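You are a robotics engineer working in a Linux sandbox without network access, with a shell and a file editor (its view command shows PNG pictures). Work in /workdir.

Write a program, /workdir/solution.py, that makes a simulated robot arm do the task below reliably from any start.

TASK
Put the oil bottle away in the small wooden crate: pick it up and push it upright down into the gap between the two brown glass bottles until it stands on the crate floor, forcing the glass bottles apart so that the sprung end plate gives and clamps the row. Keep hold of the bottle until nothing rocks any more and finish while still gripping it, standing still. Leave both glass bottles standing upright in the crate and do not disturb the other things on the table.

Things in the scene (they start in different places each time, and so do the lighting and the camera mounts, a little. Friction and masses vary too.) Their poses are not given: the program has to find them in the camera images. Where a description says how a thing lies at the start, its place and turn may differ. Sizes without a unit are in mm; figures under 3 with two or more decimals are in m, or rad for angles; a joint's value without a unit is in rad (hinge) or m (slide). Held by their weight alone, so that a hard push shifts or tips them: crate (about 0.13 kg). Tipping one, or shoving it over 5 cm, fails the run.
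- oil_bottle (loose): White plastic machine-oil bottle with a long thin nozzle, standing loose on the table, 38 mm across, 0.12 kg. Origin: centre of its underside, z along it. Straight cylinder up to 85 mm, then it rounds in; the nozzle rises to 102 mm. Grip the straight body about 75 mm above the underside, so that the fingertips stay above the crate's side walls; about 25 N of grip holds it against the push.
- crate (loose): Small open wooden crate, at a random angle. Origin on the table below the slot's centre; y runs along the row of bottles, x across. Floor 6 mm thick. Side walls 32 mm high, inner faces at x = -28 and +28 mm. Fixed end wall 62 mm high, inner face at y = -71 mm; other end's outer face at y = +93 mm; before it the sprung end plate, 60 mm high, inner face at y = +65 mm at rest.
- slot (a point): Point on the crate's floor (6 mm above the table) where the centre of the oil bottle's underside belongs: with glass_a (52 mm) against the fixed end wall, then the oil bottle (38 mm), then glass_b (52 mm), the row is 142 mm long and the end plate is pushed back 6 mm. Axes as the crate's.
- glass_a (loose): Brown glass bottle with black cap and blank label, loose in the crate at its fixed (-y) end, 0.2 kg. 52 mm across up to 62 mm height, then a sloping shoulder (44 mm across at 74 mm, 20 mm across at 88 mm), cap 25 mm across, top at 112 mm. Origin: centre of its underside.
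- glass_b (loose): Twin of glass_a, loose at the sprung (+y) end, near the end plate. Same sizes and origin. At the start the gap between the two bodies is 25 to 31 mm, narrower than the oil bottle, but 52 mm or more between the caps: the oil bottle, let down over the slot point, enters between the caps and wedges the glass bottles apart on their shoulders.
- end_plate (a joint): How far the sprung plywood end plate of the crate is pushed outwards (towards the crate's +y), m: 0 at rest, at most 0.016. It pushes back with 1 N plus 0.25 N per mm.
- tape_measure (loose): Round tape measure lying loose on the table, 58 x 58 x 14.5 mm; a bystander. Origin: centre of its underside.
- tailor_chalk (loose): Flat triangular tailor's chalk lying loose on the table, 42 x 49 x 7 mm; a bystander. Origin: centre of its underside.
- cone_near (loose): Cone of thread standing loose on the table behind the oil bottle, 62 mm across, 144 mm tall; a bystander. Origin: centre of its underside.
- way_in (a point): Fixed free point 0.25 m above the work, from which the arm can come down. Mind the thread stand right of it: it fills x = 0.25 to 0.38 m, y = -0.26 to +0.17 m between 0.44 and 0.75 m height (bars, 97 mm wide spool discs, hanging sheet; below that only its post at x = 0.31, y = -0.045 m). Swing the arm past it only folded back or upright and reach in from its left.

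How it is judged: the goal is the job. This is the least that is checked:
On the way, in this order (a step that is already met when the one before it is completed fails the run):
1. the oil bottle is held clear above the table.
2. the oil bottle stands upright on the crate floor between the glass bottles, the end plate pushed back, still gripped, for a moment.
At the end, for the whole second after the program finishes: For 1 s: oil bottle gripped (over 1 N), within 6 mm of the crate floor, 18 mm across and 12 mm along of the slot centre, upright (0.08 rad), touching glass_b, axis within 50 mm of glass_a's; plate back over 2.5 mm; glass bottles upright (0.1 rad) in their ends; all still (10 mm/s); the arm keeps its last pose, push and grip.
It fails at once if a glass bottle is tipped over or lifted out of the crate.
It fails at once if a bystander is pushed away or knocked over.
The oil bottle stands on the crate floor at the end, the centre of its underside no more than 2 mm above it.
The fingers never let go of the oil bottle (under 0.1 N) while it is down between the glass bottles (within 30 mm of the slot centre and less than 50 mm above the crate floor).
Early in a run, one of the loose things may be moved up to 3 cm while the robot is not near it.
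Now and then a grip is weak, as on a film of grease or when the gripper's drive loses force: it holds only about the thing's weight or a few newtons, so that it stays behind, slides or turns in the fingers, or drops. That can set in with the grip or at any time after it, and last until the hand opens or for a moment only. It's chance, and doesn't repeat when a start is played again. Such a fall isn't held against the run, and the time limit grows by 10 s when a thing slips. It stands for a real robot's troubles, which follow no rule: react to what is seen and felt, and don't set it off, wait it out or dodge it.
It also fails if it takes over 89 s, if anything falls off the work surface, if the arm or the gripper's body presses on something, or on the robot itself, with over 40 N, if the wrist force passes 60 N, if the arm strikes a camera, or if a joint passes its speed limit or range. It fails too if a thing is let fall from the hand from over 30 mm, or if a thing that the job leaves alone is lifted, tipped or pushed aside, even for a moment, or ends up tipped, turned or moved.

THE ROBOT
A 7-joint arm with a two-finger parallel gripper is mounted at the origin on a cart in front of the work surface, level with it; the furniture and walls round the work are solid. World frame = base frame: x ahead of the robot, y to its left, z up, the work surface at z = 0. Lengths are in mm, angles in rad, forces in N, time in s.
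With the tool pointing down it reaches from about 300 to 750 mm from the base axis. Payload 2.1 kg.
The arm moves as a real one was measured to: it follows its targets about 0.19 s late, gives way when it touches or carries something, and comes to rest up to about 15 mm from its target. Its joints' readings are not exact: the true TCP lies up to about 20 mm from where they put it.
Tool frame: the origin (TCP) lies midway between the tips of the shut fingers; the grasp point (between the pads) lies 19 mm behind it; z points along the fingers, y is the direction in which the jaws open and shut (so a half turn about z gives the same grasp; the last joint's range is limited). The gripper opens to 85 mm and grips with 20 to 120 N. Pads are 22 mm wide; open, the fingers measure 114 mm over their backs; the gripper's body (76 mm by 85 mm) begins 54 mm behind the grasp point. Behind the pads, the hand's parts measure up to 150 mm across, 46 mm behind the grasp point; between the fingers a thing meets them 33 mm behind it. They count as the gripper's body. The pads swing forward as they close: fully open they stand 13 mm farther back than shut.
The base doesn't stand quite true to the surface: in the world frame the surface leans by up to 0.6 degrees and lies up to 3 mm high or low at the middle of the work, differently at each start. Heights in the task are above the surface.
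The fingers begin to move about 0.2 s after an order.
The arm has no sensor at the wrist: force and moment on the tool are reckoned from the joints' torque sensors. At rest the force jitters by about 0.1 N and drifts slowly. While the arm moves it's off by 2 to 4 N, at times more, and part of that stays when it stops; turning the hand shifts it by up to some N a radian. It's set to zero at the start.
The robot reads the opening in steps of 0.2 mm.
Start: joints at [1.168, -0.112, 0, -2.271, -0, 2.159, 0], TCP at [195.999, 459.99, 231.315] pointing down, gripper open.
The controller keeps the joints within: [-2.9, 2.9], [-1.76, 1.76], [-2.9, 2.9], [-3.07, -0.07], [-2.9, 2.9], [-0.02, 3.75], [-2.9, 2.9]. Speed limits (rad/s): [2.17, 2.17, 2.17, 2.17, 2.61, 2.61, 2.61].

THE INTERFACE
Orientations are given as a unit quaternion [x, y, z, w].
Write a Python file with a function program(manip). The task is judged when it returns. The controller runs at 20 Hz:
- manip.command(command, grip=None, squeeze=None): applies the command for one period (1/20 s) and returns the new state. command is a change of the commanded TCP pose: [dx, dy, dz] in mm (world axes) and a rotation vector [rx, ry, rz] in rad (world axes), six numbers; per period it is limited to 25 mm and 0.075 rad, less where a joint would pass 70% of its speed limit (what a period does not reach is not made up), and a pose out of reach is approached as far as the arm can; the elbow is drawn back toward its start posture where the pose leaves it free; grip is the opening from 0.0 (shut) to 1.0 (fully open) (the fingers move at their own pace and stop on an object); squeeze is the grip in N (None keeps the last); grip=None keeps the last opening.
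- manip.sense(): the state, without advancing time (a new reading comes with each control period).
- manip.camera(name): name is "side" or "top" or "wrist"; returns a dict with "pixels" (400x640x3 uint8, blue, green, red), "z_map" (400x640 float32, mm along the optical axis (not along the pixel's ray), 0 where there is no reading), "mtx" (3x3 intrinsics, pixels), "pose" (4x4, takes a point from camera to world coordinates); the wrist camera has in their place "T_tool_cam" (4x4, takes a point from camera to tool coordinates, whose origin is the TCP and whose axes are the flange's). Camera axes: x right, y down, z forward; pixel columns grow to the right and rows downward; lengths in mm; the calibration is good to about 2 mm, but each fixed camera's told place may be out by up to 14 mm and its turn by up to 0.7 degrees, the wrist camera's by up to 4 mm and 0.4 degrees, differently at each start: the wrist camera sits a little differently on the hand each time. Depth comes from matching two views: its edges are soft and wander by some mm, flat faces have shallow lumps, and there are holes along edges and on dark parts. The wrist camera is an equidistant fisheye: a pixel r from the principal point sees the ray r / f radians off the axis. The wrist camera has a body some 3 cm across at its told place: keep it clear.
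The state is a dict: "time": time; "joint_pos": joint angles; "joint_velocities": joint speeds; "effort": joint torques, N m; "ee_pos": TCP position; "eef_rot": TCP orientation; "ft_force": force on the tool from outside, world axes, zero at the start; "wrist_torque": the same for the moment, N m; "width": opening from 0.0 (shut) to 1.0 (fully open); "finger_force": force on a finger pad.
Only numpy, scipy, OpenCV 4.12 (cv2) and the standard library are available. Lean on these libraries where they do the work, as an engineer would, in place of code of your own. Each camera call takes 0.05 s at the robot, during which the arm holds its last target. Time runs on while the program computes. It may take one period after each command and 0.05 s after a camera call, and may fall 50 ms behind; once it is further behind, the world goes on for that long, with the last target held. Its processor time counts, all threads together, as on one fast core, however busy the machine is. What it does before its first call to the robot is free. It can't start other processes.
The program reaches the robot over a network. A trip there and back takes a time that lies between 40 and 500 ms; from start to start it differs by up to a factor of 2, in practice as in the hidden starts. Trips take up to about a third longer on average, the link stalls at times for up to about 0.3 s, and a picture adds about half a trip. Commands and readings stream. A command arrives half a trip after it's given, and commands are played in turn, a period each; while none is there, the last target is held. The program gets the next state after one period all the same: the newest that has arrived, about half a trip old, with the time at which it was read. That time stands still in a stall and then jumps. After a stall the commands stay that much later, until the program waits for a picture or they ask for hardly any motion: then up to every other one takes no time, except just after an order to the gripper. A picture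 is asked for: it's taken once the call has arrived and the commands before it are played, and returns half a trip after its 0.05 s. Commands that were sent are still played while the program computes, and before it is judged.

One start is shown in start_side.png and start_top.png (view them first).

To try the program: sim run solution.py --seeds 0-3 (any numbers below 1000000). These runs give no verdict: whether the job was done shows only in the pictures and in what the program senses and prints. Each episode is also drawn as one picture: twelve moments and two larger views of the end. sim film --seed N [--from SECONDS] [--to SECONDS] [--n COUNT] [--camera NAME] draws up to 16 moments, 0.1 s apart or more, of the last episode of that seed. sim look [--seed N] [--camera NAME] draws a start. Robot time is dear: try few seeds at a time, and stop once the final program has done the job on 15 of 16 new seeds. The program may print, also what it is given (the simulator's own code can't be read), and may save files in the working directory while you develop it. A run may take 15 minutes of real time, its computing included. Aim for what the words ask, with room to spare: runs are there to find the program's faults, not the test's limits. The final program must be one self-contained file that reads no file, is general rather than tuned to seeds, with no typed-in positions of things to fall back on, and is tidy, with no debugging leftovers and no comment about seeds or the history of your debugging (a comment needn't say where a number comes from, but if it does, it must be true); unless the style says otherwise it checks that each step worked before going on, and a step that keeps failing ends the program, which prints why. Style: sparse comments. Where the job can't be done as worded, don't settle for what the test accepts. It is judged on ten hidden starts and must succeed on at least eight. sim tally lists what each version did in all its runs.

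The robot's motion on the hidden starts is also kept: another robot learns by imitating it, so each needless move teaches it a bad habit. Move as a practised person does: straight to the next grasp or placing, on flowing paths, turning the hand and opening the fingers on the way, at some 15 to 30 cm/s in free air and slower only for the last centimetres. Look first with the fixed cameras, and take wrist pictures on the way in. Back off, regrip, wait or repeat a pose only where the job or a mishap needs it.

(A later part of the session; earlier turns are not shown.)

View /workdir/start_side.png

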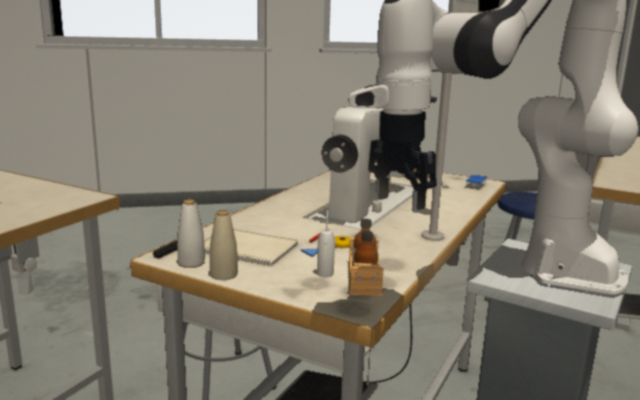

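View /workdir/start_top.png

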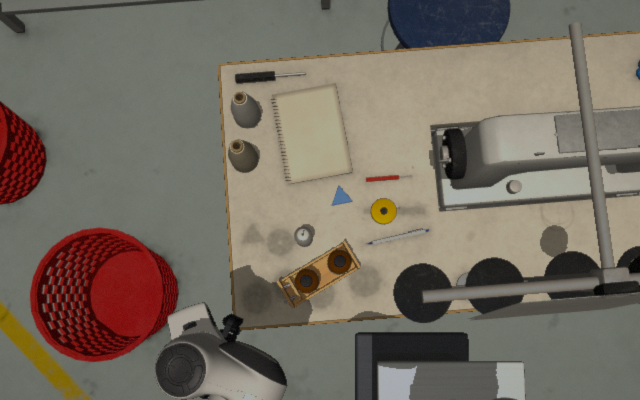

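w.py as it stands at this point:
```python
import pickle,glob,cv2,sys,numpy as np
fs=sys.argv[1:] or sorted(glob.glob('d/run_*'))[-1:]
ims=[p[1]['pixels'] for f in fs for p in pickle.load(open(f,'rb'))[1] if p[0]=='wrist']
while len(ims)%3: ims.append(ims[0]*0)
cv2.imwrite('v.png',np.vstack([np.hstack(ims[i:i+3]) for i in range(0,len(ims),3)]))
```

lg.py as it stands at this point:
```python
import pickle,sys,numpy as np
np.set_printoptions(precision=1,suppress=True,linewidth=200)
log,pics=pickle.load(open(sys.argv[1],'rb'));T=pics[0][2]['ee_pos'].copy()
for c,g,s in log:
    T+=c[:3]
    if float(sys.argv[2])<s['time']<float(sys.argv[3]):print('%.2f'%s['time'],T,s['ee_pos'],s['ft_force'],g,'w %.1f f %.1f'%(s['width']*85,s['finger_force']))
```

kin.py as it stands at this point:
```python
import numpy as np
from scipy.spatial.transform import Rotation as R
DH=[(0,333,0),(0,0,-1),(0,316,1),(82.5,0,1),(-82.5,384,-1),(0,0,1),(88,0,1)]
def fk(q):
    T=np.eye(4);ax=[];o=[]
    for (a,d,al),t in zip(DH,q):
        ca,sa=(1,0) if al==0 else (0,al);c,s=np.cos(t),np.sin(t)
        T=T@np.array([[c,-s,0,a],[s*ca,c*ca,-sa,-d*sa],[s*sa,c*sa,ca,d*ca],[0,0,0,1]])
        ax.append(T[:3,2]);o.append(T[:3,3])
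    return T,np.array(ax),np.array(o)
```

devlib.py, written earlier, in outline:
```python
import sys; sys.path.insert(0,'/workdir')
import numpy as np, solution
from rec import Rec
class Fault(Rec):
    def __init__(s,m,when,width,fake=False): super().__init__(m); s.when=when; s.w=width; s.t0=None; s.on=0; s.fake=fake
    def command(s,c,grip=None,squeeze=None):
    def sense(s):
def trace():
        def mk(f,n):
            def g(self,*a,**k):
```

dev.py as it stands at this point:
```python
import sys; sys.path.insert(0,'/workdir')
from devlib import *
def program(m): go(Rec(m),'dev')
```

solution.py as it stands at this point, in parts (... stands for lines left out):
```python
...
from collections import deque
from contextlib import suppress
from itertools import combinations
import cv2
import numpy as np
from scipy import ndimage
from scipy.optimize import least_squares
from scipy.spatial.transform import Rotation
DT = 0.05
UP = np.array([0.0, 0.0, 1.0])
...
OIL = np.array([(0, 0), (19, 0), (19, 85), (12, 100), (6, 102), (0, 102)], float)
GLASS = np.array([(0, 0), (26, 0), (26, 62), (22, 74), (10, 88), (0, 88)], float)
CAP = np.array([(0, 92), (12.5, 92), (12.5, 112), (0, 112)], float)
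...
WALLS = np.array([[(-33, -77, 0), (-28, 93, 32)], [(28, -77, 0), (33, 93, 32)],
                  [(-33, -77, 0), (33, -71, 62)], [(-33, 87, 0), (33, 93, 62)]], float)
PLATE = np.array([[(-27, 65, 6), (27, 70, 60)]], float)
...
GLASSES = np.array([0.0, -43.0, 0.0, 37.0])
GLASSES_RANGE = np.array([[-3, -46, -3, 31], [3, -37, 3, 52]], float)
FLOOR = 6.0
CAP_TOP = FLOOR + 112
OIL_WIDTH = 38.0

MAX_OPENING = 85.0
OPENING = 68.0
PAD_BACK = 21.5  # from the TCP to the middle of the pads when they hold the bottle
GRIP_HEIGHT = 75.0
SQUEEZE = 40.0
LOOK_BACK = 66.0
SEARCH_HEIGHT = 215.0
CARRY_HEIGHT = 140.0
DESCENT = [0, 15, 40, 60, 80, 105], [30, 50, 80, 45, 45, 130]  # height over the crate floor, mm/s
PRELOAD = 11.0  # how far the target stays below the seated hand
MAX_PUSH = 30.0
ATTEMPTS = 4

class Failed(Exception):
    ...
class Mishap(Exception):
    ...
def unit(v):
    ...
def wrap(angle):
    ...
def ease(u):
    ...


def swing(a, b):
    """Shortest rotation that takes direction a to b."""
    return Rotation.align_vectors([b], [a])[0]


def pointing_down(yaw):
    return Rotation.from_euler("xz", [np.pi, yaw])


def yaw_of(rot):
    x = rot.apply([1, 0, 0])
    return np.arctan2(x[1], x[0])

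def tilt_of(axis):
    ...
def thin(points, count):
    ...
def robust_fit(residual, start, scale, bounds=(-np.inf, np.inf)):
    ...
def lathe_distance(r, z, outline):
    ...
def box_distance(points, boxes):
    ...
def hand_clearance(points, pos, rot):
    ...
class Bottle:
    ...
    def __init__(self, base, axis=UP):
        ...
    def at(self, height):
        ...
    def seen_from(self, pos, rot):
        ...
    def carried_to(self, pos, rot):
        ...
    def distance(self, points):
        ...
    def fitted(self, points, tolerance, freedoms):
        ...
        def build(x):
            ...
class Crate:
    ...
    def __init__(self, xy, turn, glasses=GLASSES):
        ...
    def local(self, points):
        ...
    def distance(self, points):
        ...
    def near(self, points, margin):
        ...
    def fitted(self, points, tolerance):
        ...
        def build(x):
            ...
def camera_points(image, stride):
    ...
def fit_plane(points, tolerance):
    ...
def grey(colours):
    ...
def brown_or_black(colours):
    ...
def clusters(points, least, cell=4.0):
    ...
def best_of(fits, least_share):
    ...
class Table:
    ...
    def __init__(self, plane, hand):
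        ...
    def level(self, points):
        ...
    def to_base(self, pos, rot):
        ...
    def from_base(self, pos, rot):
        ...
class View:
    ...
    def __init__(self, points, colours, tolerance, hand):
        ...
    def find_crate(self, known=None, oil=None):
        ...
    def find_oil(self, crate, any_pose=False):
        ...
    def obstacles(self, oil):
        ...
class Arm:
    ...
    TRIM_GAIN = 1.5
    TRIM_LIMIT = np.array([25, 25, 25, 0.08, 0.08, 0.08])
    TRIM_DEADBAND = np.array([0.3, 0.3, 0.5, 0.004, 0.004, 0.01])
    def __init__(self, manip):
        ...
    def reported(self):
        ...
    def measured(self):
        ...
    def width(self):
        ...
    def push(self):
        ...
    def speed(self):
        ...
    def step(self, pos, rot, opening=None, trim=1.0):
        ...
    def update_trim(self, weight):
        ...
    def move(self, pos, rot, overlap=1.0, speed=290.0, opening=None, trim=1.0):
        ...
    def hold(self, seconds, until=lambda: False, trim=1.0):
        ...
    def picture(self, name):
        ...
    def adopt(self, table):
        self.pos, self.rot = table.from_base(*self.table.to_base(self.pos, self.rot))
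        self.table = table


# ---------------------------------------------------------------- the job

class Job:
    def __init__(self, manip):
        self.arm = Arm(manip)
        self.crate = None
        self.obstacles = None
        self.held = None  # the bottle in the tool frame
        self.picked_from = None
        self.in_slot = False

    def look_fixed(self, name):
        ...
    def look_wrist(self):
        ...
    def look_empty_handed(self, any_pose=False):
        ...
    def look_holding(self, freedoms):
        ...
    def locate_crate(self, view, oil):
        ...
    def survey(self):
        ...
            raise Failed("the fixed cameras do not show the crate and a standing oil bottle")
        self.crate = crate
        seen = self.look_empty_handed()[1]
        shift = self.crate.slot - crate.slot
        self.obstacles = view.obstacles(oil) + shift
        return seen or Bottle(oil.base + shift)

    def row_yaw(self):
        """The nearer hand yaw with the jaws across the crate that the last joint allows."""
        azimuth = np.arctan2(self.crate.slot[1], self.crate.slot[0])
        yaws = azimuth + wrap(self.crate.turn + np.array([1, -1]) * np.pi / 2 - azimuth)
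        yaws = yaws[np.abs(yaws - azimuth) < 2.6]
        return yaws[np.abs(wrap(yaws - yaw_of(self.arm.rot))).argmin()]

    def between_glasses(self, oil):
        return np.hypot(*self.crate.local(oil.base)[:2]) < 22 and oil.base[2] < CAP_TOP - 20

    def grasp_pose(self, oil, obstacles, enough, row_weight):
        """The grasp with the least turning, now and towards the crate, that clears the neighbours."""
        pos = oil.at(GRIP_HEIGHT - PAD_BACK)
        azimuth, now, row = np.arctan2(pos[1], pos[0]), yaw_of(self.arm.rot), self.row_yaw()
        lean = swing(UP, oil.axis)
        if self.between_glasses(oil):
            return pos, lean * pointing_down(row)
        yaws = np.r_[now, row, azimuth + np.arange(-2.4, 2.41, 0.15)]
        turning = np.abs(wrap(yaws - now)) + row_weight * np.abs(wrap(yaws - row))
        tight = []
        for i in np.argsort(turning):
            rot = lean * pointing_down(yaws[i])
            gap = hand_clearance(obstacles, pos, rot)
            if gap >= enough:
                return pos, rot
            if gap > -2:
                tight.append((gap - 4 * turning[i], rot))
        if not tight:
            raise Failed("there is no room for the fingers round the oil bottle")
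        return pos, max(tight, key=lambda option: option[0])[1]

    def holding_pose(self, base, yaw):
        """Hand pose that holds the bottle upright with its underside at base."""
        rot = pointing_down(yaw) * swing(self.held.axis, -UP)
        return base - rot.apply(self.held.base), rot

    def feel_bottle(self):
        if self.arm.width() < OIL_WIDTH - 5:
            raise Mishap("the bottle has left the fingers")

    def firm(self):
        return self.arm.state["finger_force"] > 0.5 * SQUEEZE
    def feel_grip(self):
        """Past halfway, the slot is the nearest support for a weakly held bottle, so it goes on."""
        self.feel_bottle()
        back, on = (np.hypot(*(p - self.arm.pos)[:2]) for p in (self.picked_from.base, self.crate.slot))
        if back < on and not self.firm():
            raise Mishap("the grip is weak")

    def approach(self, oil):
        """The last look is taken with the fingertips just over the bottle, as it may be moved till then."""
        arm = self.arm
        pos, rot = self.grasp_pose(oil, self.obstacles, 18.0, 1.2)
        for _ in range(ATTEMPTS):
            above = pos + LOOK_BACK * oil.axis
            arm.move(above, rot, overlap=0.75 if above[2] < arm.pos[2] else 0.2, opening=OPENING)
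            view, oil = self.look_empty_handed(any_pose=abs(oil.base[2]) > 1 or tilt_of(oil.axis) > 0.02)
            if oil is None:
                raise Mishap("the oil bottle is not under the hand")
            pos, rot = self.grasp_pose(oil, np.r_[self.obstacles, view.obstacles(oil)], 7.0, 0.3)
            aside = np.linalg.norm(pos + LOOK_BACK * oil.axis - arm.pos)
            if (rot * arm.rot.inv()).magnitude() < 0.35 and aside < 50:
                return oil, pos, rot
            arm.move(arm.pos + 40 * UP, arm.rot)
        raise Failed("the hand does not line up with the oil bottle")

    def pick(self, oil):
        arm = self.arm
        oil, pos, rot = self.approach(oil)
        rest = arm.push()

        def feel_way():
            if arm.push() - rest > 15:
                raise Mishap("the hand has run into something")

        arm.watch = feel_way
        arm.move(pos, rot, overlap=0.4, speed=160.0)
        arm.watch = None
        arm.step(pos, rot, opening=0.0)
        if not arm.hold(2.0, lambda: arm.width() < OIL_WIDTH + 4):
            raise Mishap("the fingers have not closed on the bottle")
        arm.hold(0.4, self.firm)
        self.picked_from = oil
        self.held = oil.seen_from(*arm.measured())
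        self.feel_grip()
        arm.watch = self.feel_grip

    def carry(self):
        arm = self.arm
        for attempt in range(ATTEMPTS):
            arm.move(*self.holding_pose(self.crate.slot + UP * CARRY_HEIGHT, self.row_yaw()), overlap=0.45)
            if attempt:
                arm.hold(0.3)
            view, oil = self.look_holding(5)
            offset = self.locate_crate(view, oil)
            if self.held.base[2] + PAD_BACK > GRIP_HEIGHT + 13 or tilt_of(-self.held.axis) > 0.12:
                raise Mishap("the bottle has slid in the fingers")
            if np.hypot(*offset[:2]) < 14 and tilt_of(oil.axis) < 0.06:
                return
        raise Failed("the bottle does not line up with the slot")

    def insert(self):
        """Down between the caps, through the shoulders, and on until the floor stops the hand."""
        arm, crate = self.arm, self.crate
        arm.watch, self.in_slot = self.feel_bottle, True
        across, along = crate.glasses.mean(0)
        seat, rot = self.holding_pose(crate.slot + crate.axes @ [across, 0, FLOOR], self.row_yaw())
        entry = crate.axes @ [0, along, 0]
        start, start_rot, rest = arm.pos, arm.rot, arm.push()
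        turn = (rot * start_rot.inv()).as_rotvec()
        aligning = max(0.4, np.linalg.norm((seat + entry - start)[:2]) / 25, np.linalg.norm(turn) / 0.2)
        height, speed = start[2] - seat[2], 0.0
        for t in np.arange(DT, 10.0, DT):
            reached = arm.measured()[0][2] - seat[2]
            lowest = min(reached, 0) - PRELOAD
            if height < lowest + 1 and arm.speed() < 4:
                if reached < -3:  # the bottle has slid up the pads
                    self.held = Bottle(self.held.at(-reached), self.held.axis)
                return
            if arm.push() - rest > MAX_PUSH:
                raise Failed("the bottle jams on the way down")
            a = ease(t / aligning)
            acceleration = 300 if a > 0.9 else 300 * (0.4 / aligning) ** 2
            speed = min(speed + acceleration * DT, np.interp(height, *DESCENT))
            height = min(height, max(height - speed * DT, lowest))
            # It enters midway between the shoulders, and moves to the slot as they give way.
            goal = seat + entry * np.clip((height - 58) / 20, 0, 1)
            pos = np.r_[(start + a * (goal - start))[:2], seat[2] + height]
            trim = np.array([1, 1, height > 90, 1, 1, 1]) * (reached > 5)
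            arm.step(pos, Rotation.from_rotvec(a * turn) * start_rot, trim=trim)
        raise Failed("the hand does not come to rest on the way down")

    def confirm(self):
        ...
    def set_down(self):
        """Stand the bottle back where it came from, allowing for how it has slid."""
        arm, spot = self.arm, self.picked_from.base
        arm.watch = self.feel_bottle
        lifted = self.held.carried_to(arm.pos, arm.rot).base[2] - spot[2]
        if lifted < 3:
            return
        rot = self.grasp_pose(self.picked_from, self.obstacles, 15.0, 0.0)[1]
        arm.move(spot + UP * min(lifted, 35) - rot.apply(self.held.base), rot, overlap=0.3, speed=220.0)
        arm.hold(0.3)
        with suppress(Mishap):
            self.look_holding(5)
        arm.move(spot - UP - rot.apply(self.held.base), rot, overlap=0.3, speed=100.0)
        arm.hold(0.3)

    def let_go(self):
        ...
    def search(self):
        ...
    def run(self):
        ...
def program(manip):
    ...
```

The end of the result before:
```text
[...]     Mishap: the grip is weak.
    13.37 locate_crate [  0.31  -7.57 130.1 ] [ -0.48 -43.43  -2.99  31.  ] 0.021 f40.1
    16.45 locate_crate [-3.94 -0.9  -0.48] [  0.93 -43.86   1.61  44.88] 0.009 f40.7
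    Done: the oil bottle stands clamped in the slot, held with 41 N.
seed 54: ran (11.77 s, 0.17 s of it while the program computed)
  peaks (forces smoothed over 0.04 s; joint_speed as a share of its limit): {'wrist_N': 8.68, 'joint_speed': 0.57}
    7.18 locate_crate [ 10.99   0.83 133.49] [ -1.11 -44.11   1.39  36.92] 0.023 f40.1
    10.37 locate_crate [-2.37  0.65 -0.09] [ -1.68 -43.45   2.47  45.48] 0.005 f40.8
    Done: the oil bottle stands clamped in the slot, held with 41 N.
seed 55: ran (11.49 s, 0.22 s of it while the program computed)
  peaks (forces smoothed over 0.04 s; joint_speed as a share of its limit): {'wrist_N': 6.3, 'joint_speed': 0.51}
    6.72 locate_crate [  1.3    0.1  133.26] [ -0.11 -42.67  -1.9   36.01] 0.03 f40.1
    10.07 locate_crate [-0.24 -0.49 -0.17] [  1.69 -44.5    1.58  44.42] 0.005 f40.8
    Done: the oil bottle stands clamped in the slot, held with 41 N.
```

```bash
cd /workdir; for s in 50 47 53; do awk "/^seed $s: /{p=1} p{print} p&&/pkl/{exit}" o2.txt | cut -c1-140; done; f=$(awk '/^seed 50: /{p=1} p&&/pkl/{print $1;exit}' o2.txt); python3 w.py $f; python3 -c "
import cv2;cv2.imwrite('v.png',cv2.imread('v.png')[:800])"; python3 lg.py $f 3.6 6.6 | awk 'NR%2'
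```

View /workdir/v.png

```text
seed 50: ran (44.45 s, 0.22 s of it while the program computed)
  peaks (forces smoothed over 0.04 s; joint_speed as a share of its limit): {'wrist_N': 4.56, 'joint_speed': 0.56}
  printed:
    0.42 look_empty_handed [552.99 455.92   0.  ] [0. 0. 1.] f0.0
    3.94 look_empty_handed [577.03 456.89   0.  ] [0. 0. 1.] f0.0
    5.44 pick f39.6
    8.16 look_holding [-3.78  6.07 73.29] [ 0.   -0.09 -1.  ] f39.8
    8.16 locate_crate [ 15.21  -7.97 115.72] [ -1.   -44.03   0.03  35.25] 0.084 f39.8
    Mishap: the bottle has slid in the fingers.
    11.43 look_holding [-4.03  6.07 73.29] [ 0.01 -0.09 -1.  ] f39.8
    12.58 set_down f39.9
    14.15 look_empty_handed [574.82 454.81   0.  ] [0. 0. 1.] f0.0
    15.60 pick f39.4
    18.21 look_holding [-4.82 10.92 71.24] [-0.   -0.16 -0.99] f39.4
    18.21 locate_crate [ 13.05 -12.26 120.18] [ -0.51 -43.15   0.    37.  ] 0.125 f39.4
    Mishap: the bottle has slid in the fingers.
    21.48 look_holding [-4.72 10.85 71.46] [-0.   -0.15 -0.99] f39.4
    22.63 set_down f39.6
    24.19 look_empty_handed [573.95 452.95   0.  ] [0. 0. 1.] f0.0
    25.64 pick f39.4
    28.31 look_holding [-5.69  7.58 68.28] [ 0.   -0.11 -0.99] f39.5
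    28.31 locate_crate [ 13.75 -10.85 123.63] [ -0.51 -43.55   0.82  34.71] 0.093 f39.5
    Mishap: the bottle has slid in the fingers.
    31.52 look_holding [-5.92  7.63 68.31] [ 0.01 -0.11 -0.99] f39.5
    32.67 set_down f39.6
    34.23 look_empty_handed [572.47 450.23   0.  ] [0. 0. 1.] f0.0
    35.67 pick f39.9
    38.23 look_holding [-7.04  2.01 67.87] [ 0.02 -0.04 -1.  ] f40.0
    38.23 locate_crate [  7.02 -13.73 122.01] [ -0.54 -44.11  -2.76  36.21] 0.026 f40.0
    Mishap: the bottle has slid in the fingers.
    41.39 look_holding [-6.41  1.8  68.11] [ 0.01 -0.04 -1.  ] f40.0
    42.54 set_down f40.0
    Stopped: the bottle cannot be held.
    /workdir/d/dev_1799214858762_2873.pkl
seed 47: ran (18.83 s, 0.15 s of it while the program computed)
  peaks (forces smoothed over 0.04 s; joint_speed as a share of its limit): {'wrist_N': 3.35, 'joint_speed': 0.4}
  printed:
    0.61 look_empty_handed [525.46 402.75   0.  ] [0. 0. 1.] f0.0
    3.67 look_empty_handed [527.22 393.09   0.  ] [0. 0. 1.] f0.0
    5.18 pick f40.3
    Mishap: the grip is weak.
    6.80 look_holding [-2.4   0.41 56.79] [ 0.02  0.01 -1.  ] f44.6
    7.90 set_down f44.6
    9.94 look_empty_handed [518.37 385.18   0.  ] [0. 0. 1.] f0.0
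    11.44 pick f41.5
    14.00 look_holding [ 5.28  0.37 54.16] [-0.01  0.01 -1.  ] f40.1
    14.00 locate_crate [  2.91   0.42 134.87] [  1.9  -42.94   0.85  35.46] 0.022 f40.1
    14.00 carry f40.1
    17.05 insert f41.1
    17.38 look_holding [ 5.84  0.44 53.66] [-0.01  0.01 -1.  ] f41.1
    17.38 locate_crate [ 1.    0.79 -0.3 ] [ -0.73 -43.25  -0.02  37.4 ] 0.002 f41.1
    17.38 confirm f41.1
    Done: the oil bottle stands clamped in the slot, held with 41 N.
    /workdir/d/dev_1799214808637_2847.pkl
seed 53: ran (17.88 s, 0.24 s of it while the program computed)
  peaks (forces smoothed over 0.04 s; joint_speed as a share of its limit): {'wrist_N': 7.01, 'joint_speed': 0.54}
  printed:
    0.47 look_empty_handed [555.74 466.89   0.  ] [0. 0. 1.] f0.0
    4.05 look_empty_handed [565.59 438.5    0.  ] [0. 0. 1.] f0.0
    5.60 pick f34.1
    Mishap: the grip is weak.
    7.14 look_holding [ 0.84 -0.23 73.11] [-0.    0.02 -1.  ] f40.2
    8.14 set_down f40.2
    9.72 look_empty_handed [566.1  439.21   0.  ] [0. 0. 1.] f0.0
    11.18 pick f37.8
    13.37 look_holding [-5.61  1.72 55.92] [ 0.01 -0.01 -1.  ] f40.1
    13.37 locate_crate [  0.31  -7.57 130.1 ] [ -0.48 -43.43  -2.99  31.  ] 0.021 f40.1
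    13.37 carry f40.1
    16.22 insert f40.6
    16.45 look_holding [-5.77  1.71 55.94] [ 0.01 -0.01 -1.  ] f40.7
    16.45 locate_crate [-3.94 -0.9  -0.48] [  0.93 -43.86   1.61  44.88] 0.009 f40.7
    16.45 confirm f40.7
    Done: the oil bottle stands clamped in the slot, held with 41 N.
    /workdir/d/dev_1799214847044_2904.pkl
3.63 [553.1 464.7 128.8] [548.4 454.2 134.7] [ 4.8 -4.9  0.9] None w 67.9 f 0.0
3.73 [553.3 464.8 128.8] [548.5 455.4 131.2] [ 5.3 -5.1  0.9] None w 67.9 f 0.0
4.09 [556.  464.9 128.8] [549.8 456.7 131.1] [ 5.5 -5.9 -0.2] None w 67.9 f 0.0
4.19 [566.  465.2 127.4] [549.9 456.7 131.3] [ 5.5 -5.9 -0.4] None w 67.9 f 0.0
4.29 [575.9 465.5 120.6] [550.2 456.8 131.4] [ 5.  -5.8 -0.4] None w 67.9 f 0.0
4.38 [578.7 465.5 107.9] [553.1 457.4 132.1] [ 4.7 -5.7  0.7] None w 67.9 f 0.0
4.49 [578.7 465.4  91.9] [561.3 458.4 131.7] [ 5.4 -4.8  1.2] None w 67.9 f 0.0
4.59 [578.7 465.2  77.2] [568.9 457.8 126. ] [ 5.8 -4.6  1.3] None w 67.9 f 0.0
4.68 [578.7 465.1  67.3] [572.3 455.9 114.8] [ 6.1 -5.7  1.7] None w 67.9 f 0.0
4.79 [578.7 465.2  63.5] [573.9 455.4  97. ] [ 6.1 -4.7  1. ] None w 67.9 f 0.0
4.89 [578.7 465.4  63.3] [571.2 452.5  87.6] [ 6.2 -4.5  0.5] None w 67.9 f 0.0
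4.98 [579.4 466.   63.3] [570.5 451.9  85.5] [ 6.1 -4.7  1.3] None w 67.9 f 0.0
5.08 [580.3 466.7  63.3] [570.5 452.   85.2] [ 6.  -4.7  1.6] None w 67.9 f 0.0
5.19 [581.2 467.4  63.3] [570.6 452.2  85.2] [ 6.  -4.9  1.2] None w 67.9 f 0.0
5.29 [582.2 468.1  62. ] [570.7 452.3  85.3] [ 5.8 -5.   1.2] None w 56.3 f 0.0
5.39 [583.1 468.7  59.5] [571.  452.7  85.5] [ 5.6 -4.5  1. ] None w 41.2 f 0.2
5.48 [583.9 469.2  56.7] [571.4 453.1  85.8] [ 5.4 -5.3  1.7] None w 35.8 f 39.8
5.59 [584.7 469.8  57.4] [571.4 453.1  85.8] [ 5.4 -5.2  2.1] None w 35.8 f 39.7
5.69 [585.5 470.3  65.6] [571.4 453.1  85.7] [ 5.3 -5.4  2.8] None w 35.8 f 39.8
5.79 [586.3 470.8  82.2] [571.4 453.1  85.7] [ 5.3 -5.4  2.7] None w 35.8 f 39.8
5.89 [587.1 471.3 106. ] [571.6 453.3  86. ] [ 5.3 -5.4 -0.9] None w 35.8 f 39.7
5.99 [587.8 471.8 134.4] [573.2 454.6  88.4] [ 4.6 -6.5 -2.3] None w 35.8 f 39.8
6.09 [588.  471.8 161.8] [577.3 458.3  96.4] [ 4.  -7.7 -4.1] None w 35.8 f 39.8
6.19 [585.4 470.1 184.1] [581.2 462.9 111.4] [ 4.5 -7.  -2.1] None w 35.8 f 39.8
6.29 [578.9 466.3 198.5] [585.  468.  132.5] [ 6.9 -5.5 -3.3] None w 35.8 f 39.8
6.39 [567.5 459.8 204.8] [587.7 470.9 156.6] [ 7.1 -5.2 -3.7] None w 35.8 f 39.8
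6.49 [551.2 450.4 205.7] [587.8 471.1 179.1] [ 5.3 -5.2 -2.3] None w 35.8 f 39.8
6.59 [530.8 438.6 205.7] [585.3 469.7 196. ] [ 6.4 -5.2 -2.2] None w 35.8 f 39.8
```

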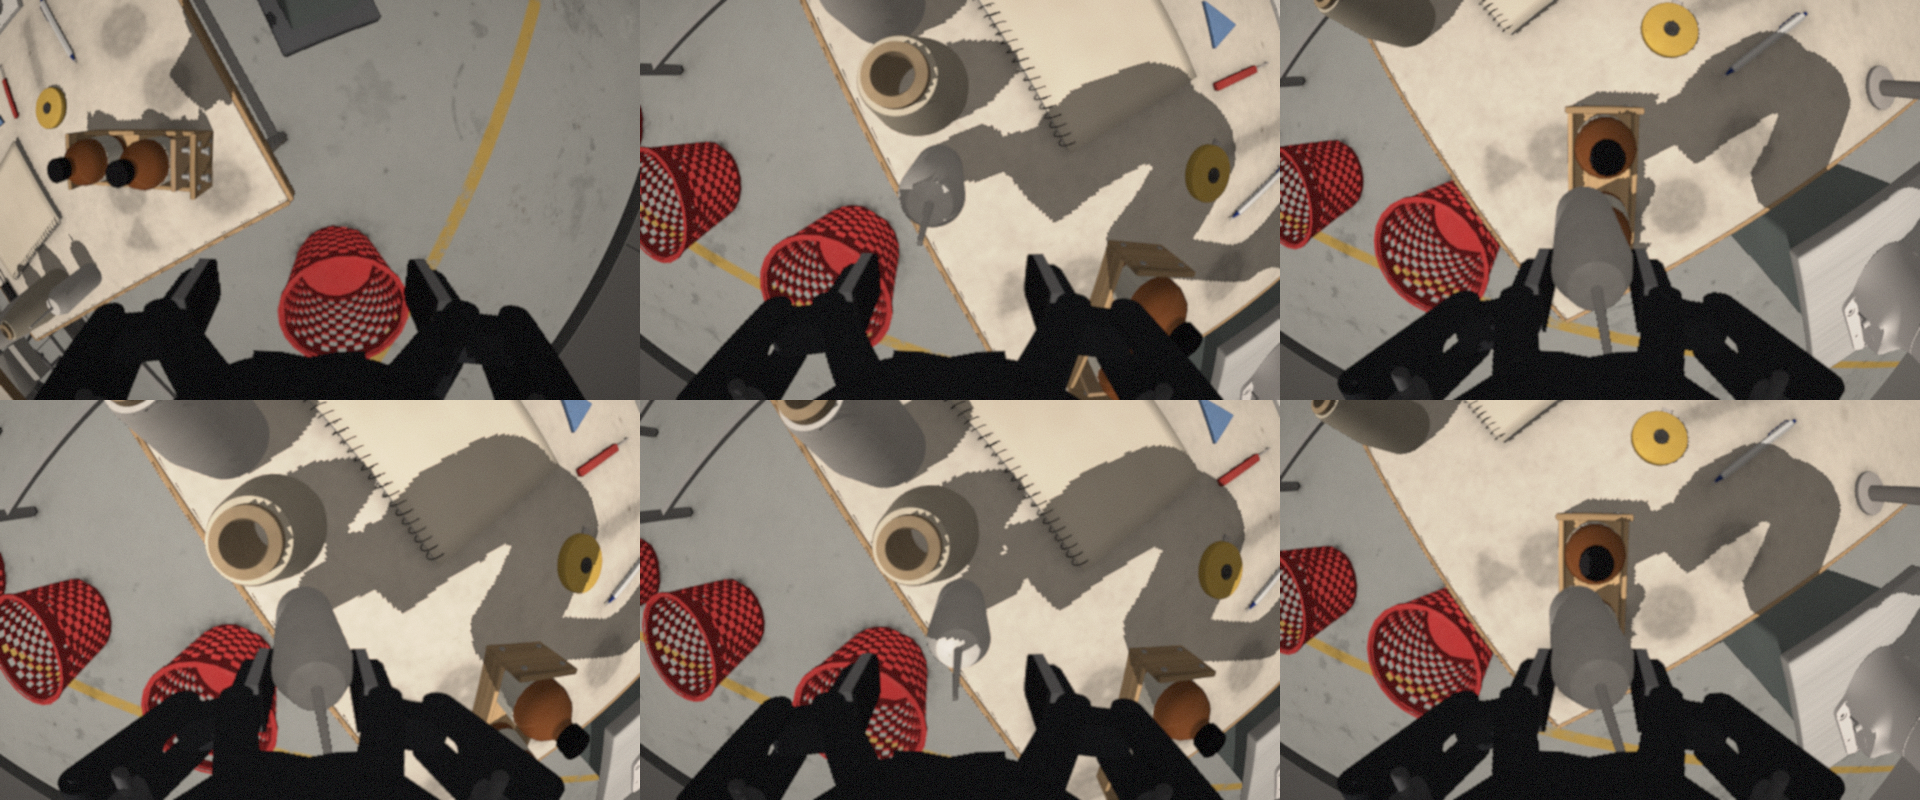

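```bash
cd /workdir; sim film --seed 50 --from 3.9 --to 5.4 --n 4 --camera side; sim film --seed 50 --from 3.9 --to 5.4 --n 4 --camera top; python3 - <<'E'
import cv2,glob,pickle,numpy as np
from kin import *
np.set_printoptions(precision=0,suppress=True,linewidth=200)
f=sorted(glob.glob('pics/part_*_50.png'));cv2.imwrite('v.png',np.vstack([cv2.imread(x) for x in f]))
import re
rows=[]
for f in glob.glob('d/run_*')+glob.glob('d/dev_*'):
    log,pics=pickle.load(open(f,'rb'));T=pics[0][2]['ee_pos'].copy()
    for i,(c,g,s) in enumerate(log):
        T+=c[:3]
        if s['finger_force']>20:
            _,ax,o=fk(s['joint_pos']);rows.append((np.hypot(*s['ee_pos'][:2]),s['ee_pos'],s['ee_pos']-T,o[3],o[4],np.degrees(s['joint_pos']),f[-9:]));break
for r in sorted(rows,key=lambda r:-r[0])[:22]: print('%.0f'%r[0],*r[1:])
E
```

View /workdir/v.png

```text
picture: /workdir/pics/part_5_50.png
picture: /workdir/pics/part_6_50.png
729 [571. 453.  86.] [-12. -16.  28.] [210. 173. 514.] [496. 397. 364.] [  40.   42.   -2.  -83.    1.  126. -121.] _2873.pkl
716 [564. 440.  73.] [-4. -4.  9.] [211. 165. 520.] [491. 383. 352.] [  38.   40.    0.  -87.   -0.  128. -136.] _2904.pkl
706 [553. 438.  63.] [-1. -1. -1.] [200. 174. 524.] [477. 385. 342.] [ 42.  40.  -5. -90.   3. 131.   6.] _1996.pkl
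704 [525. 469.  69.] [-4. -5.  2.] [191. 177. 530.] [452. 407. 347.] [  43.   38.   -2.  -92.    1.  132. -112.] _2865.pkl
704 [552. 437.  71.] [ 0. -2. 10.] [199. 172. 527.] [478. 384. 350.] [ 42.  39.  -5. -90.   3. 129.   5.] _1823.pkl
703 [559. 426.  64.] [-1. -1. -1.] [203. 167. 526.] [484. 372. 344.] [ 41.  39.  -4. -91.   4. 131. -11.] _1819.pkl
700 [520. 468.  65.] [-5. -5.  2.] [188. 180. 531.] [447. 408. 343.] [ 45.  38.  -3. -93.   1. 132. -92.] _2912.pkl
691 [531. 443.  65.] [-3. -1. -1.] [198. 166. 533.] [464. 386. 345.] [  40.   38.   -0.  -93.    1.  131. -128.] _1817.pkl
686 [542. 421.  65.] [-1.  1. -1.] [197. 159. 539.] [468. 366. 344.] [  40.   36.   -2.  -96.    2.  133. -129.] _2831.pkl
664 [507. 429.  66.] [-1. -4. -0.] [176. 160. 557.] [430. 371. 343.] [  43.   32.   -3. -103.    1.  137.  -91.] _2315.pkl
658 [527. 395.  59.] [-2. -1. -1.] [185. 152. 555.] [452. 343. 339.] [  41.   33.   -4. -103.    3.  136.  -36.] _2847.pkl
658 [497. 431.  65.] [-1. -3. -1.] [172. 161. 559.] [422. 373. 343.] [  44.   32.   -4. -104.    1.  137.  -92.] _1821.pkl
654 [490. 433.  65.] [-2. -2.  0.] [169. 163. 560.] [418. 377. 344.] [  46.   31.   -4. -104.    2.  136.  -35.] _2323.pkl
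644 [457. 454.  71.] [-2. -7.  3.] [152. 165. 570.] [385. 391. 349.] [  49.   29.   -4. -108.    1.  138.  -68.] _2259.pkl
640 [499. 401.  70.] [-3. -3.  0.] [167. 147. 571.] [423. 345. 348.] [  43.   28.   -4. -108.    3.  138.  -87.] _2232.pkl
637 [479. 419.  66.] [-2. -2. -0.] [163. 155. 569.] [410. 364. 346.] [  45.   29.   -4. -108.    2.  137.  -72.] _2286.pkl
633 [494. 395.  69.] [-2. -2. -0.] [165. 145. 575.] [419. 341. 348.] [  43.   28.   -5. -110.    3.  138.  -61.] _2793.pkl
624 [495. 379.  62.] [-2. -2. -0.] [165. 140. 577.] [418. 325. 341.] [  42.   27.   -5. -112.    3.  140.  -85.] _1999.pkl
623 [447. 435.  69.] [-0. -4.  0.] [147. 155. 580.] [378. 373. 348.] [  48.   26.   -4. -112.    2.  139.  -52.] _1998.pkl
622 [503. 366.  67.] [-2. -1.  0.] [166. 136. 579.] [426. 317. 346.] [  41.   27.   -5. -112.    2.  139.  -53.] _2794.pkl
620 [458. 418.  65.] [-1. -4.  0.] [150. 150. 581.] [384. 357. 343.] [  46.   26.   -4. -114.    2.  141.  -69.] _2211.pkl
619 [501. 363.  67.] [-2. -2. -0.] [164. 133. 583.] [421. 310. 345.] [  41.   26.   -5. -114.    3.  141.  -36.] _2004.pkl
```

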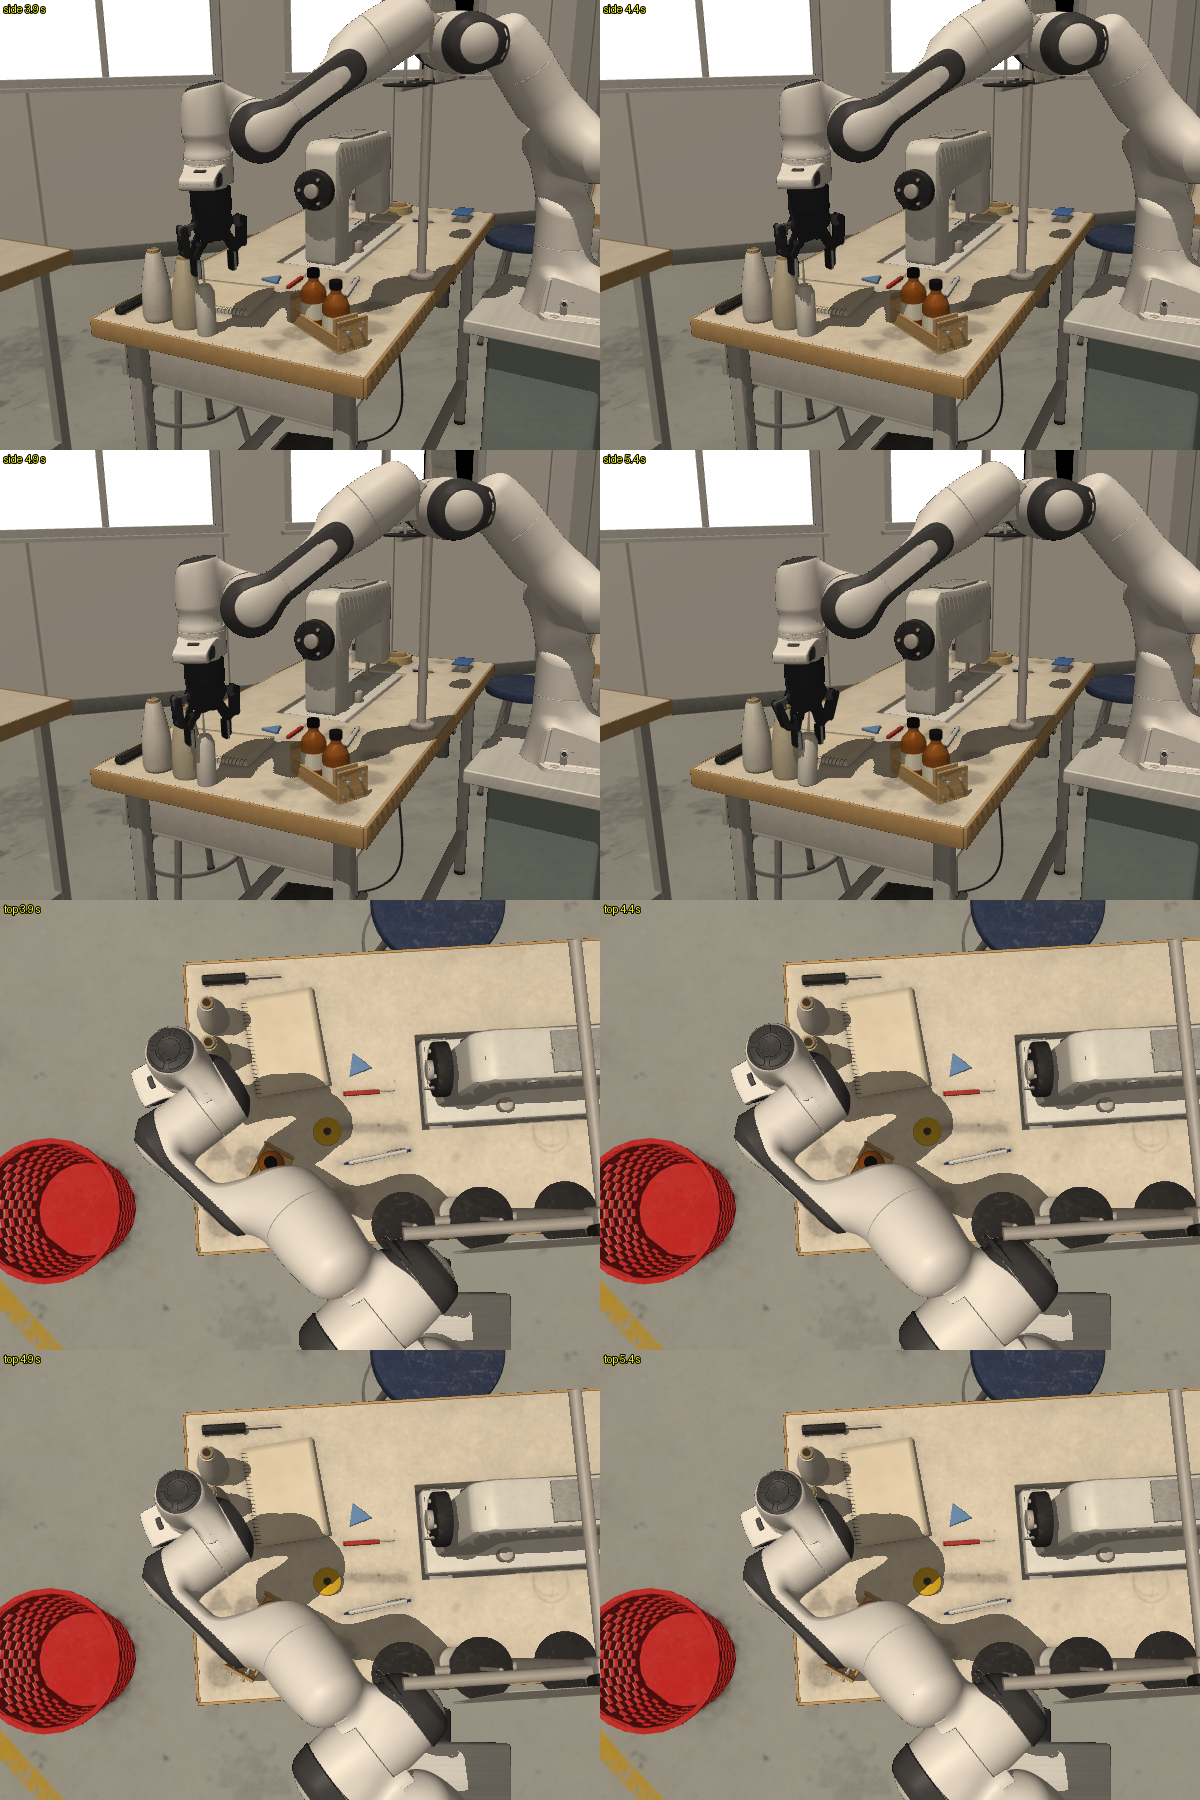

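```bash
cd /workdir; python3 - <<'E'
s=open('solution.py').read()
def rep(a,b):
    global s
    assert s.count(a)==1,a
    s=s.replace(a,b)
rep('''def pointing_down(yaw):
    return Rotation.from_euler("xz", [np.pi, yaw])
''','''def pointing_down(yaw, pitch=0.0):
    """Hand orientation; a positive pitch leans the wrist towards the tool's x axis."""
    return Rotation.from_euler("xyz", [np.pi, pitch, yaw])
''')
rep("LOOK_BACK = 66.0\n","WRIST_BACK = 280.0  # from the TCP to the wrist\nUPRIGHT_REACH = 690.0  # farther out, an upright hand brings the elbow down on the thread stand\nLOOK_BACK = 66.0\n")
a=s.index("    def row_yaw");b=s.index("    def between_glasses")
s=s[:a]+'''    def row_yaw(self, pitch):
        """Hand yaw with the jaws across the crate: the nearer one, unless that leans at the thread stand."""
        azimuth = np.arctan2(self.crate.slot[1], self.crate.slot[0])
        yaws = azimuth + wrap(self.crate.turn + np.array([1, -1]) * np.pi / 2 - azimuth)
        cost = np.abs(wrap(yaws - yaw_of(self.arm.rot)))
        cost += 4 * (pitch * np.sin(yaws) < -0.03) + 8 * (np.abs(yaws - azimuth) > 2.6)
        return yaws[cost.argmin()]

'''+s[b:]
a=s.index("    def grasp_pose");b=s.index("    def feel_bottle")
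s=s[:a]+'''    def plan_grasp(self, oil, obstacles, enough, row_weight):
        """The grasp with the least turning, now and towards the crate, that clears the neighbours."""
        if self.between_glasses(oil):
            return Grasp(oil, self.row_yaw(0.0), 0.0)
        azimuth, now = np.arctan2(oil.base[1], oil.base[0]), yaw_of(self.arm.rot)
        beyond = max(0.0, np.hypot(*oil.base[:2]) - UPRIGHT_REACH)
        options = []
        for yaw in np.r_[now, self.row_yaw(0.0), azimuth + np.linspace(-2.4, 2.4, 33)]:
            pitch = -beyond / (WRIST_BACK * np.cos(yaw - azimuth))
            if abs(pitch) < 0.27:
                later = abs(wrap(yaw - self.row_yaw(pitch)))
                options.append((abs(wrap(yaw - now)) + row_weight * later + 6 * abs(pitch), yaw, pitch))
        tight = []
        for cost, yaw, pitch in sorted(options):
            grasp = Grasp(oil, yaw, pitch)
            gap = hand_clearance(obstacles, grasp.pos, grasp.rot)
            if gap >= enough:
                return grasp
            if gap > -2:
                tight.append((gap - 4 * cost, grasp))
        if not tight:
            raise Failed("there is no room for the hand at the oil bottle")
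        return max(tight, key=lambda option: option[0])[1]

    def pose_over_slot(self, across, height):
        """Hand pose that holds the bottle upright, with its underside at that height over the table."""
        rot = pointing_down(self.row_yaw(self.grasp.pitch)) * swing(self.held.axis, -UP)
        return self.crate.slot + self.crate.axes @ [across, 0, height] - rot.apply(self.held.base), rot

    def check_hold(self):
        planned = self.grasp.oil.seen_from(self.grasp.pos, self.grasp.rot)
        if self.held.base[2] - planned.base[2] > 13 or np.linalg.norm(self.held.axis - planned.axis) > 0.12:
            raise Mishap("the bottle sits badly in the fingers")

'''+s[b:]
rep('''class Job:
''','''class Grasp:
    """Hand pose with the pads on the bottle's straight body."""

    def __init__(self, oil, yaw, pitch):
        self.oil, self.pitch = oil, pitch
        self.rot = swing(UP, oil.axis) * pointing_down(yaw, pitch)
        self.pos = oil.at(GRIP_HEIGHT) + self.rot.apply([0, 0, PAD_BACK])
        self.above = self.pos + LOOK_BACK * oil.axis


class Job:
''')
rep("        self.picked_from = None\n","        self.grasp = None\n")
a=s.index("        pos, rot = self.grasp_pose(oil, self.obstacles, 18.0");b=s.index('        raise Failed("the hand does not line up with the oil')
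s=s[:a]+'''        grasp = self.plan_grasp(oil, self.obstacles, 18.0, 1.2)
        for _ in range(ATTEMPTS):
            arm.move(grasp.above, grasp.rot, overlap=0.75 if grasp.above[2] < arm.pos[2] else 0.2, opening=OPENING)
            view, oil = self.look_empty_handed(any_pose=abs(oil.base[2]) > 1 or tilt_of(oil.axis) > 0.02)
            if oil is None:
                raise Mishap("the oil bottle is not under the hand")
            grasp = self.plan_grasp(oil, np.r_[self.obstacles, view.obstacles(oil)], 7.0, 0.3)
            if (grasp.rot * arm.rot.inv()).magnitude() < 0.35 and np.linalg.norm(grasp.above - arm.pos) < 50:
                return grasp
            arm.move(arm.pos + 40 * UP, arm.rot)
'''+s[b:]
rep("        oil, pos, rot = self.approach(oil)\n","        self.grasp = grasp = self.approach(oil)\n")
rep("arm.move(pos, rot, overlap=0.4, speed=160.0)","arm.move(grasp.pos, grasp.rot, overlap=0.4, speed=160.0)")
rep("arm.step(pos, rot, opening=0.0)","arm.step(grasp.pos, grasp.rot, opening=0.0)")
rep('''        self.picked_from = oil
        self.held = oil.seen_from(*arm.measured())
        self.feel_grip()
''','''        self.held = grasp.oil.seen_from(*arm.measured())
        self.feel_grip()
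        self.check_hold()
''')
rep("self.holding_pose(self.crate.slot + UP * CARRY_HEIGHT, self.row_yaw())","self.pose_over_slot(0.0, CARRY_HEIGHT)")
a=s.index("            if self.held.base[2] + PAD_BACK >");b=s.index("            if np.hypot(*offset[:2]) < 14")
s=s[:a]+"            self.check_hold()\n"+s[b:]
rep("self.holding_pose(crate.slot + crate.axes @ [across, 0, FLOOR], self.row_yaw())","self.pose_over_slot(across, FLOOR)")
rep("arm, spot = self.arm, self.picked_from.base","arm, spot, rot = self.arm, self.grasp.oil.base, self.grasp.rot")
rep("        rot = self.grasp_pose(self.picked_from, self.obstacles, 15.0, 0.0)[1]\n","")
rep('''        lifted = self.held.carried_to(arm.pos, arm.rot).base[2] - spot[2]
''','''        lifted = arm.pos[2] - self.grasp.pos[2]
''')
s=s.replace("self.picked_from","self.grasp.oil")
open('solution.py','w').write(s)
E
python3 -c "
from solution import *
print(pointing_down(0,0.2).apply([0,0,-280]))"
cat >> devlib.py <<'E'
def tall(im,ref=None):
    p,c=solution.camera_points(im,1);p=p@im['pose'][:3,:3].T+im['pose'][:3,3]
    v=solution.View(p,c,5.0,np.array([400.,300,0]));P,C=v.points,v.colours
    out=[g[:,:2].mean(0) for g in solution.clusters(P[(P[:,2]>60)&(P[:,2]<160)&(P[:,0]>540)&(P[:,1]>330)],100)]
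    return np.array(out).round(1).tolist()
def go2(m,tag):
    go(m,tag)
    print('cones',tall(m.pics[0][1]),tall(m.m.camera('top')))
E
echo "import sys; sys.path.insert(0,'/workdir')
from devlib import *
def program(m): go2(Rec(m),'dev')" > dev.py; sim run dev.py --seeds 50,53,4,2 | cut -c1-170
```

```text
[5.56274126e+01 3.42901104e-14 2.74418642e+02]
seed 50: ran (12.26 s, 0.26 s of it while the program computed)
  peaks (forces smoothed over 0.04 s; joint_speed as a share of its limit): {'wrist_N': 8.37, 'joint_speed': 0.47}
  printed:
    0.42 look_empty_handed [552.99 455.92   0.  ] [0. 0. 1.] f0.0
    3.50 look_empty_handed [553.95 452.13   0.  ] [0. 0. 1.] f0.0
    5.00 pick f40.2
    7.54 look_holding [-7.22 -0.59 53.28] [ 0.09 -0.01 -1.  ] f40.3
    7.54 locate_crate [  4.5   -3.33 133.92] [  0.23 -42.4    0.38  36.04] 0.016 f40.3
    7.54 carry f40.3
    10.40 insert f40.9
    10.62 look_holding [-7.21 -0.5  53.25] [ 0.09 -0.01 -1.  ] f41.0
    10.62 locate_crate [-3.98 -1.41  0.12] [ -0.86 -45.54   2.09  43.4 ] 0.007 f41.0
    10.62 confirm f41.0
    Done: the oil bottle stands clamped in the slot, held with 41 N.
    /workdir/d/dev_1799215022475_3148.pkl
    cones [[598.5, 426.5], [671.7, 433.4]] [[598.8, 427.7], [673.1, 433.4]]
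seed 53: ran (12.25 s, 0.32 s of it while the program computed)
  peaks (forces smoothed over 0.04 s; joint_speed as a share of its limit): {'wrist_N': 7.33, 'joint_speed': 0.47}
  printed:
    0.46 look_empty_handed [556.03 466.79   0.  ] [0. 0. 1.] f0.0
    3.64 look_empty_handed [556.91 460.28   0.  ] [0. 0. 1.] f0.0
    5.14 pick f40.7
    7.42 look_holding [-9.24  1.07 53.78] [ 0.12  0.   -0.99] f40.2
    7.42 locate_crate [  3.05  -4.28 129.78] [ -1.88 -41.43   1.59  37.6 ] 0.008 f40.2
    7.42 carry f40.2
    10.35 insert f40.8
    10.58 look_holding [-9.21  1.1  53.76] [ 0.12  0.   -0.99] f40.8
    10.58 locate_crate [-0.89 -2.6  -0.45] [  0.5  -46.    -1.06  41.65] 0.006 f40.8
    10.58 confirm f40.8
    Done: the oil bottle stands clamped in the slot, held with 41 N.
    /workdir/d/dev_1799215021812_3150.pkl
    cones [[547.5, 442.8], [612.1, 430.1], [687.0, 433.1]] [[612.4, 429.0], [686.7, 433.3]]
seed 4: ran (14.42 s, 0.28 s of it while the program computed)
  peaks (forces smoothed over 0.04 s; joint_speed as a share of its limit): {'wrist_N': 5.7, 'joint_speed': 0.43}
  printed:
    0.60 look_empty_handed [550.46 446.36   0.  ] [0. 0. 1.] f0.0
    3.82 look_empty_handed [551.24 437.64   0.  ] [0. 0. 1.] f0.0
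    5.58 pick f40.0
    9.26 look_holding [-3.39  0.84 53.25] [ 0.04 -0.   -1.  ] f40.1
    9.26 locate_crate [ -1.36  -3.27 137.4 ] [  0.03 -42.2    1.18  37.85] 0.002 f40.1
    9.26 carry f40.1
    12.36 insert f40.6
    12.66 look_holding [-3.42  0.77 53.23] [ 0.04 -0.   -1.  ] f40.7
    12.66 locate_crate [ 1.78 -1.72 -0.1 ] [  2.12 -45.99   1.59  42.72] 0.005 f40.7
    12.66 confirm f40.7
    Done: the oil bottle stands clamped in the slot, held with 41 N.
    /workdir/d/dev_1799215026113_3152.pkl
    cones [[605.5, 442.0], [678.3, 448.1]] [[604.8, 440.7], [677.4, 448.3]]
seed 2: ran (14.58 s, 0.25 s of it while the program computed)
  peaks (forces smoothed over 0.04 s; joint_speed as a share of its limit): {'wrist_N': 8.24, 'joint_speed': 0.47}
  printed:
    0.61 look_empty_handed [543.28 423.31   0.  ] [0. 0. 1.] f0.0
    3.80 look_empty_handed [560.17 425.41   0.  ] [0. 0. 1.] f0.0
    5.26 pick f40.0
    9.47 look_holding [-1.69 -0.34 53.19] [ 0.04  0.01 -1.  ] f24.9
    9.47 locate_crate [  7.43  -1.82 138.86] [  1.22 -42.83  -0.78  36.93] 0.01 f24.9
    9.47 carry f24.9
    12.52 insert f43.4
    12.81 look_holding [-2.49 -0.41 53.24] [ 0.04  0.01 -1.  ] f43.4
    12.81 locate_crate [-1.1   0.03  0.03] [  2.28 -43.86   0.19  44.72] 0.006 f43.4
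    12.81 confirm f43.4
    Done: the oil bottle stands clamped in the slot, held with 43 N.
    /workdir/d/dev_1799215029951_3154.pkl
    cones [[549.2, 416.3], [625.6, 440.1], [699.5, 446.0]] [[625.8, 441.4], [699.5, 446.9]]
seed 2 drawn, picture: /workdir/pics/film_83_2.png
seed 4 drawn, picture: /workdir/pics/film_83_4.png
seed 50 drawn, picture: /workdir/pics/film_83_50.png
seed 53 drawn, picture: /workdir/pics/film_83_53.png
4 run
```

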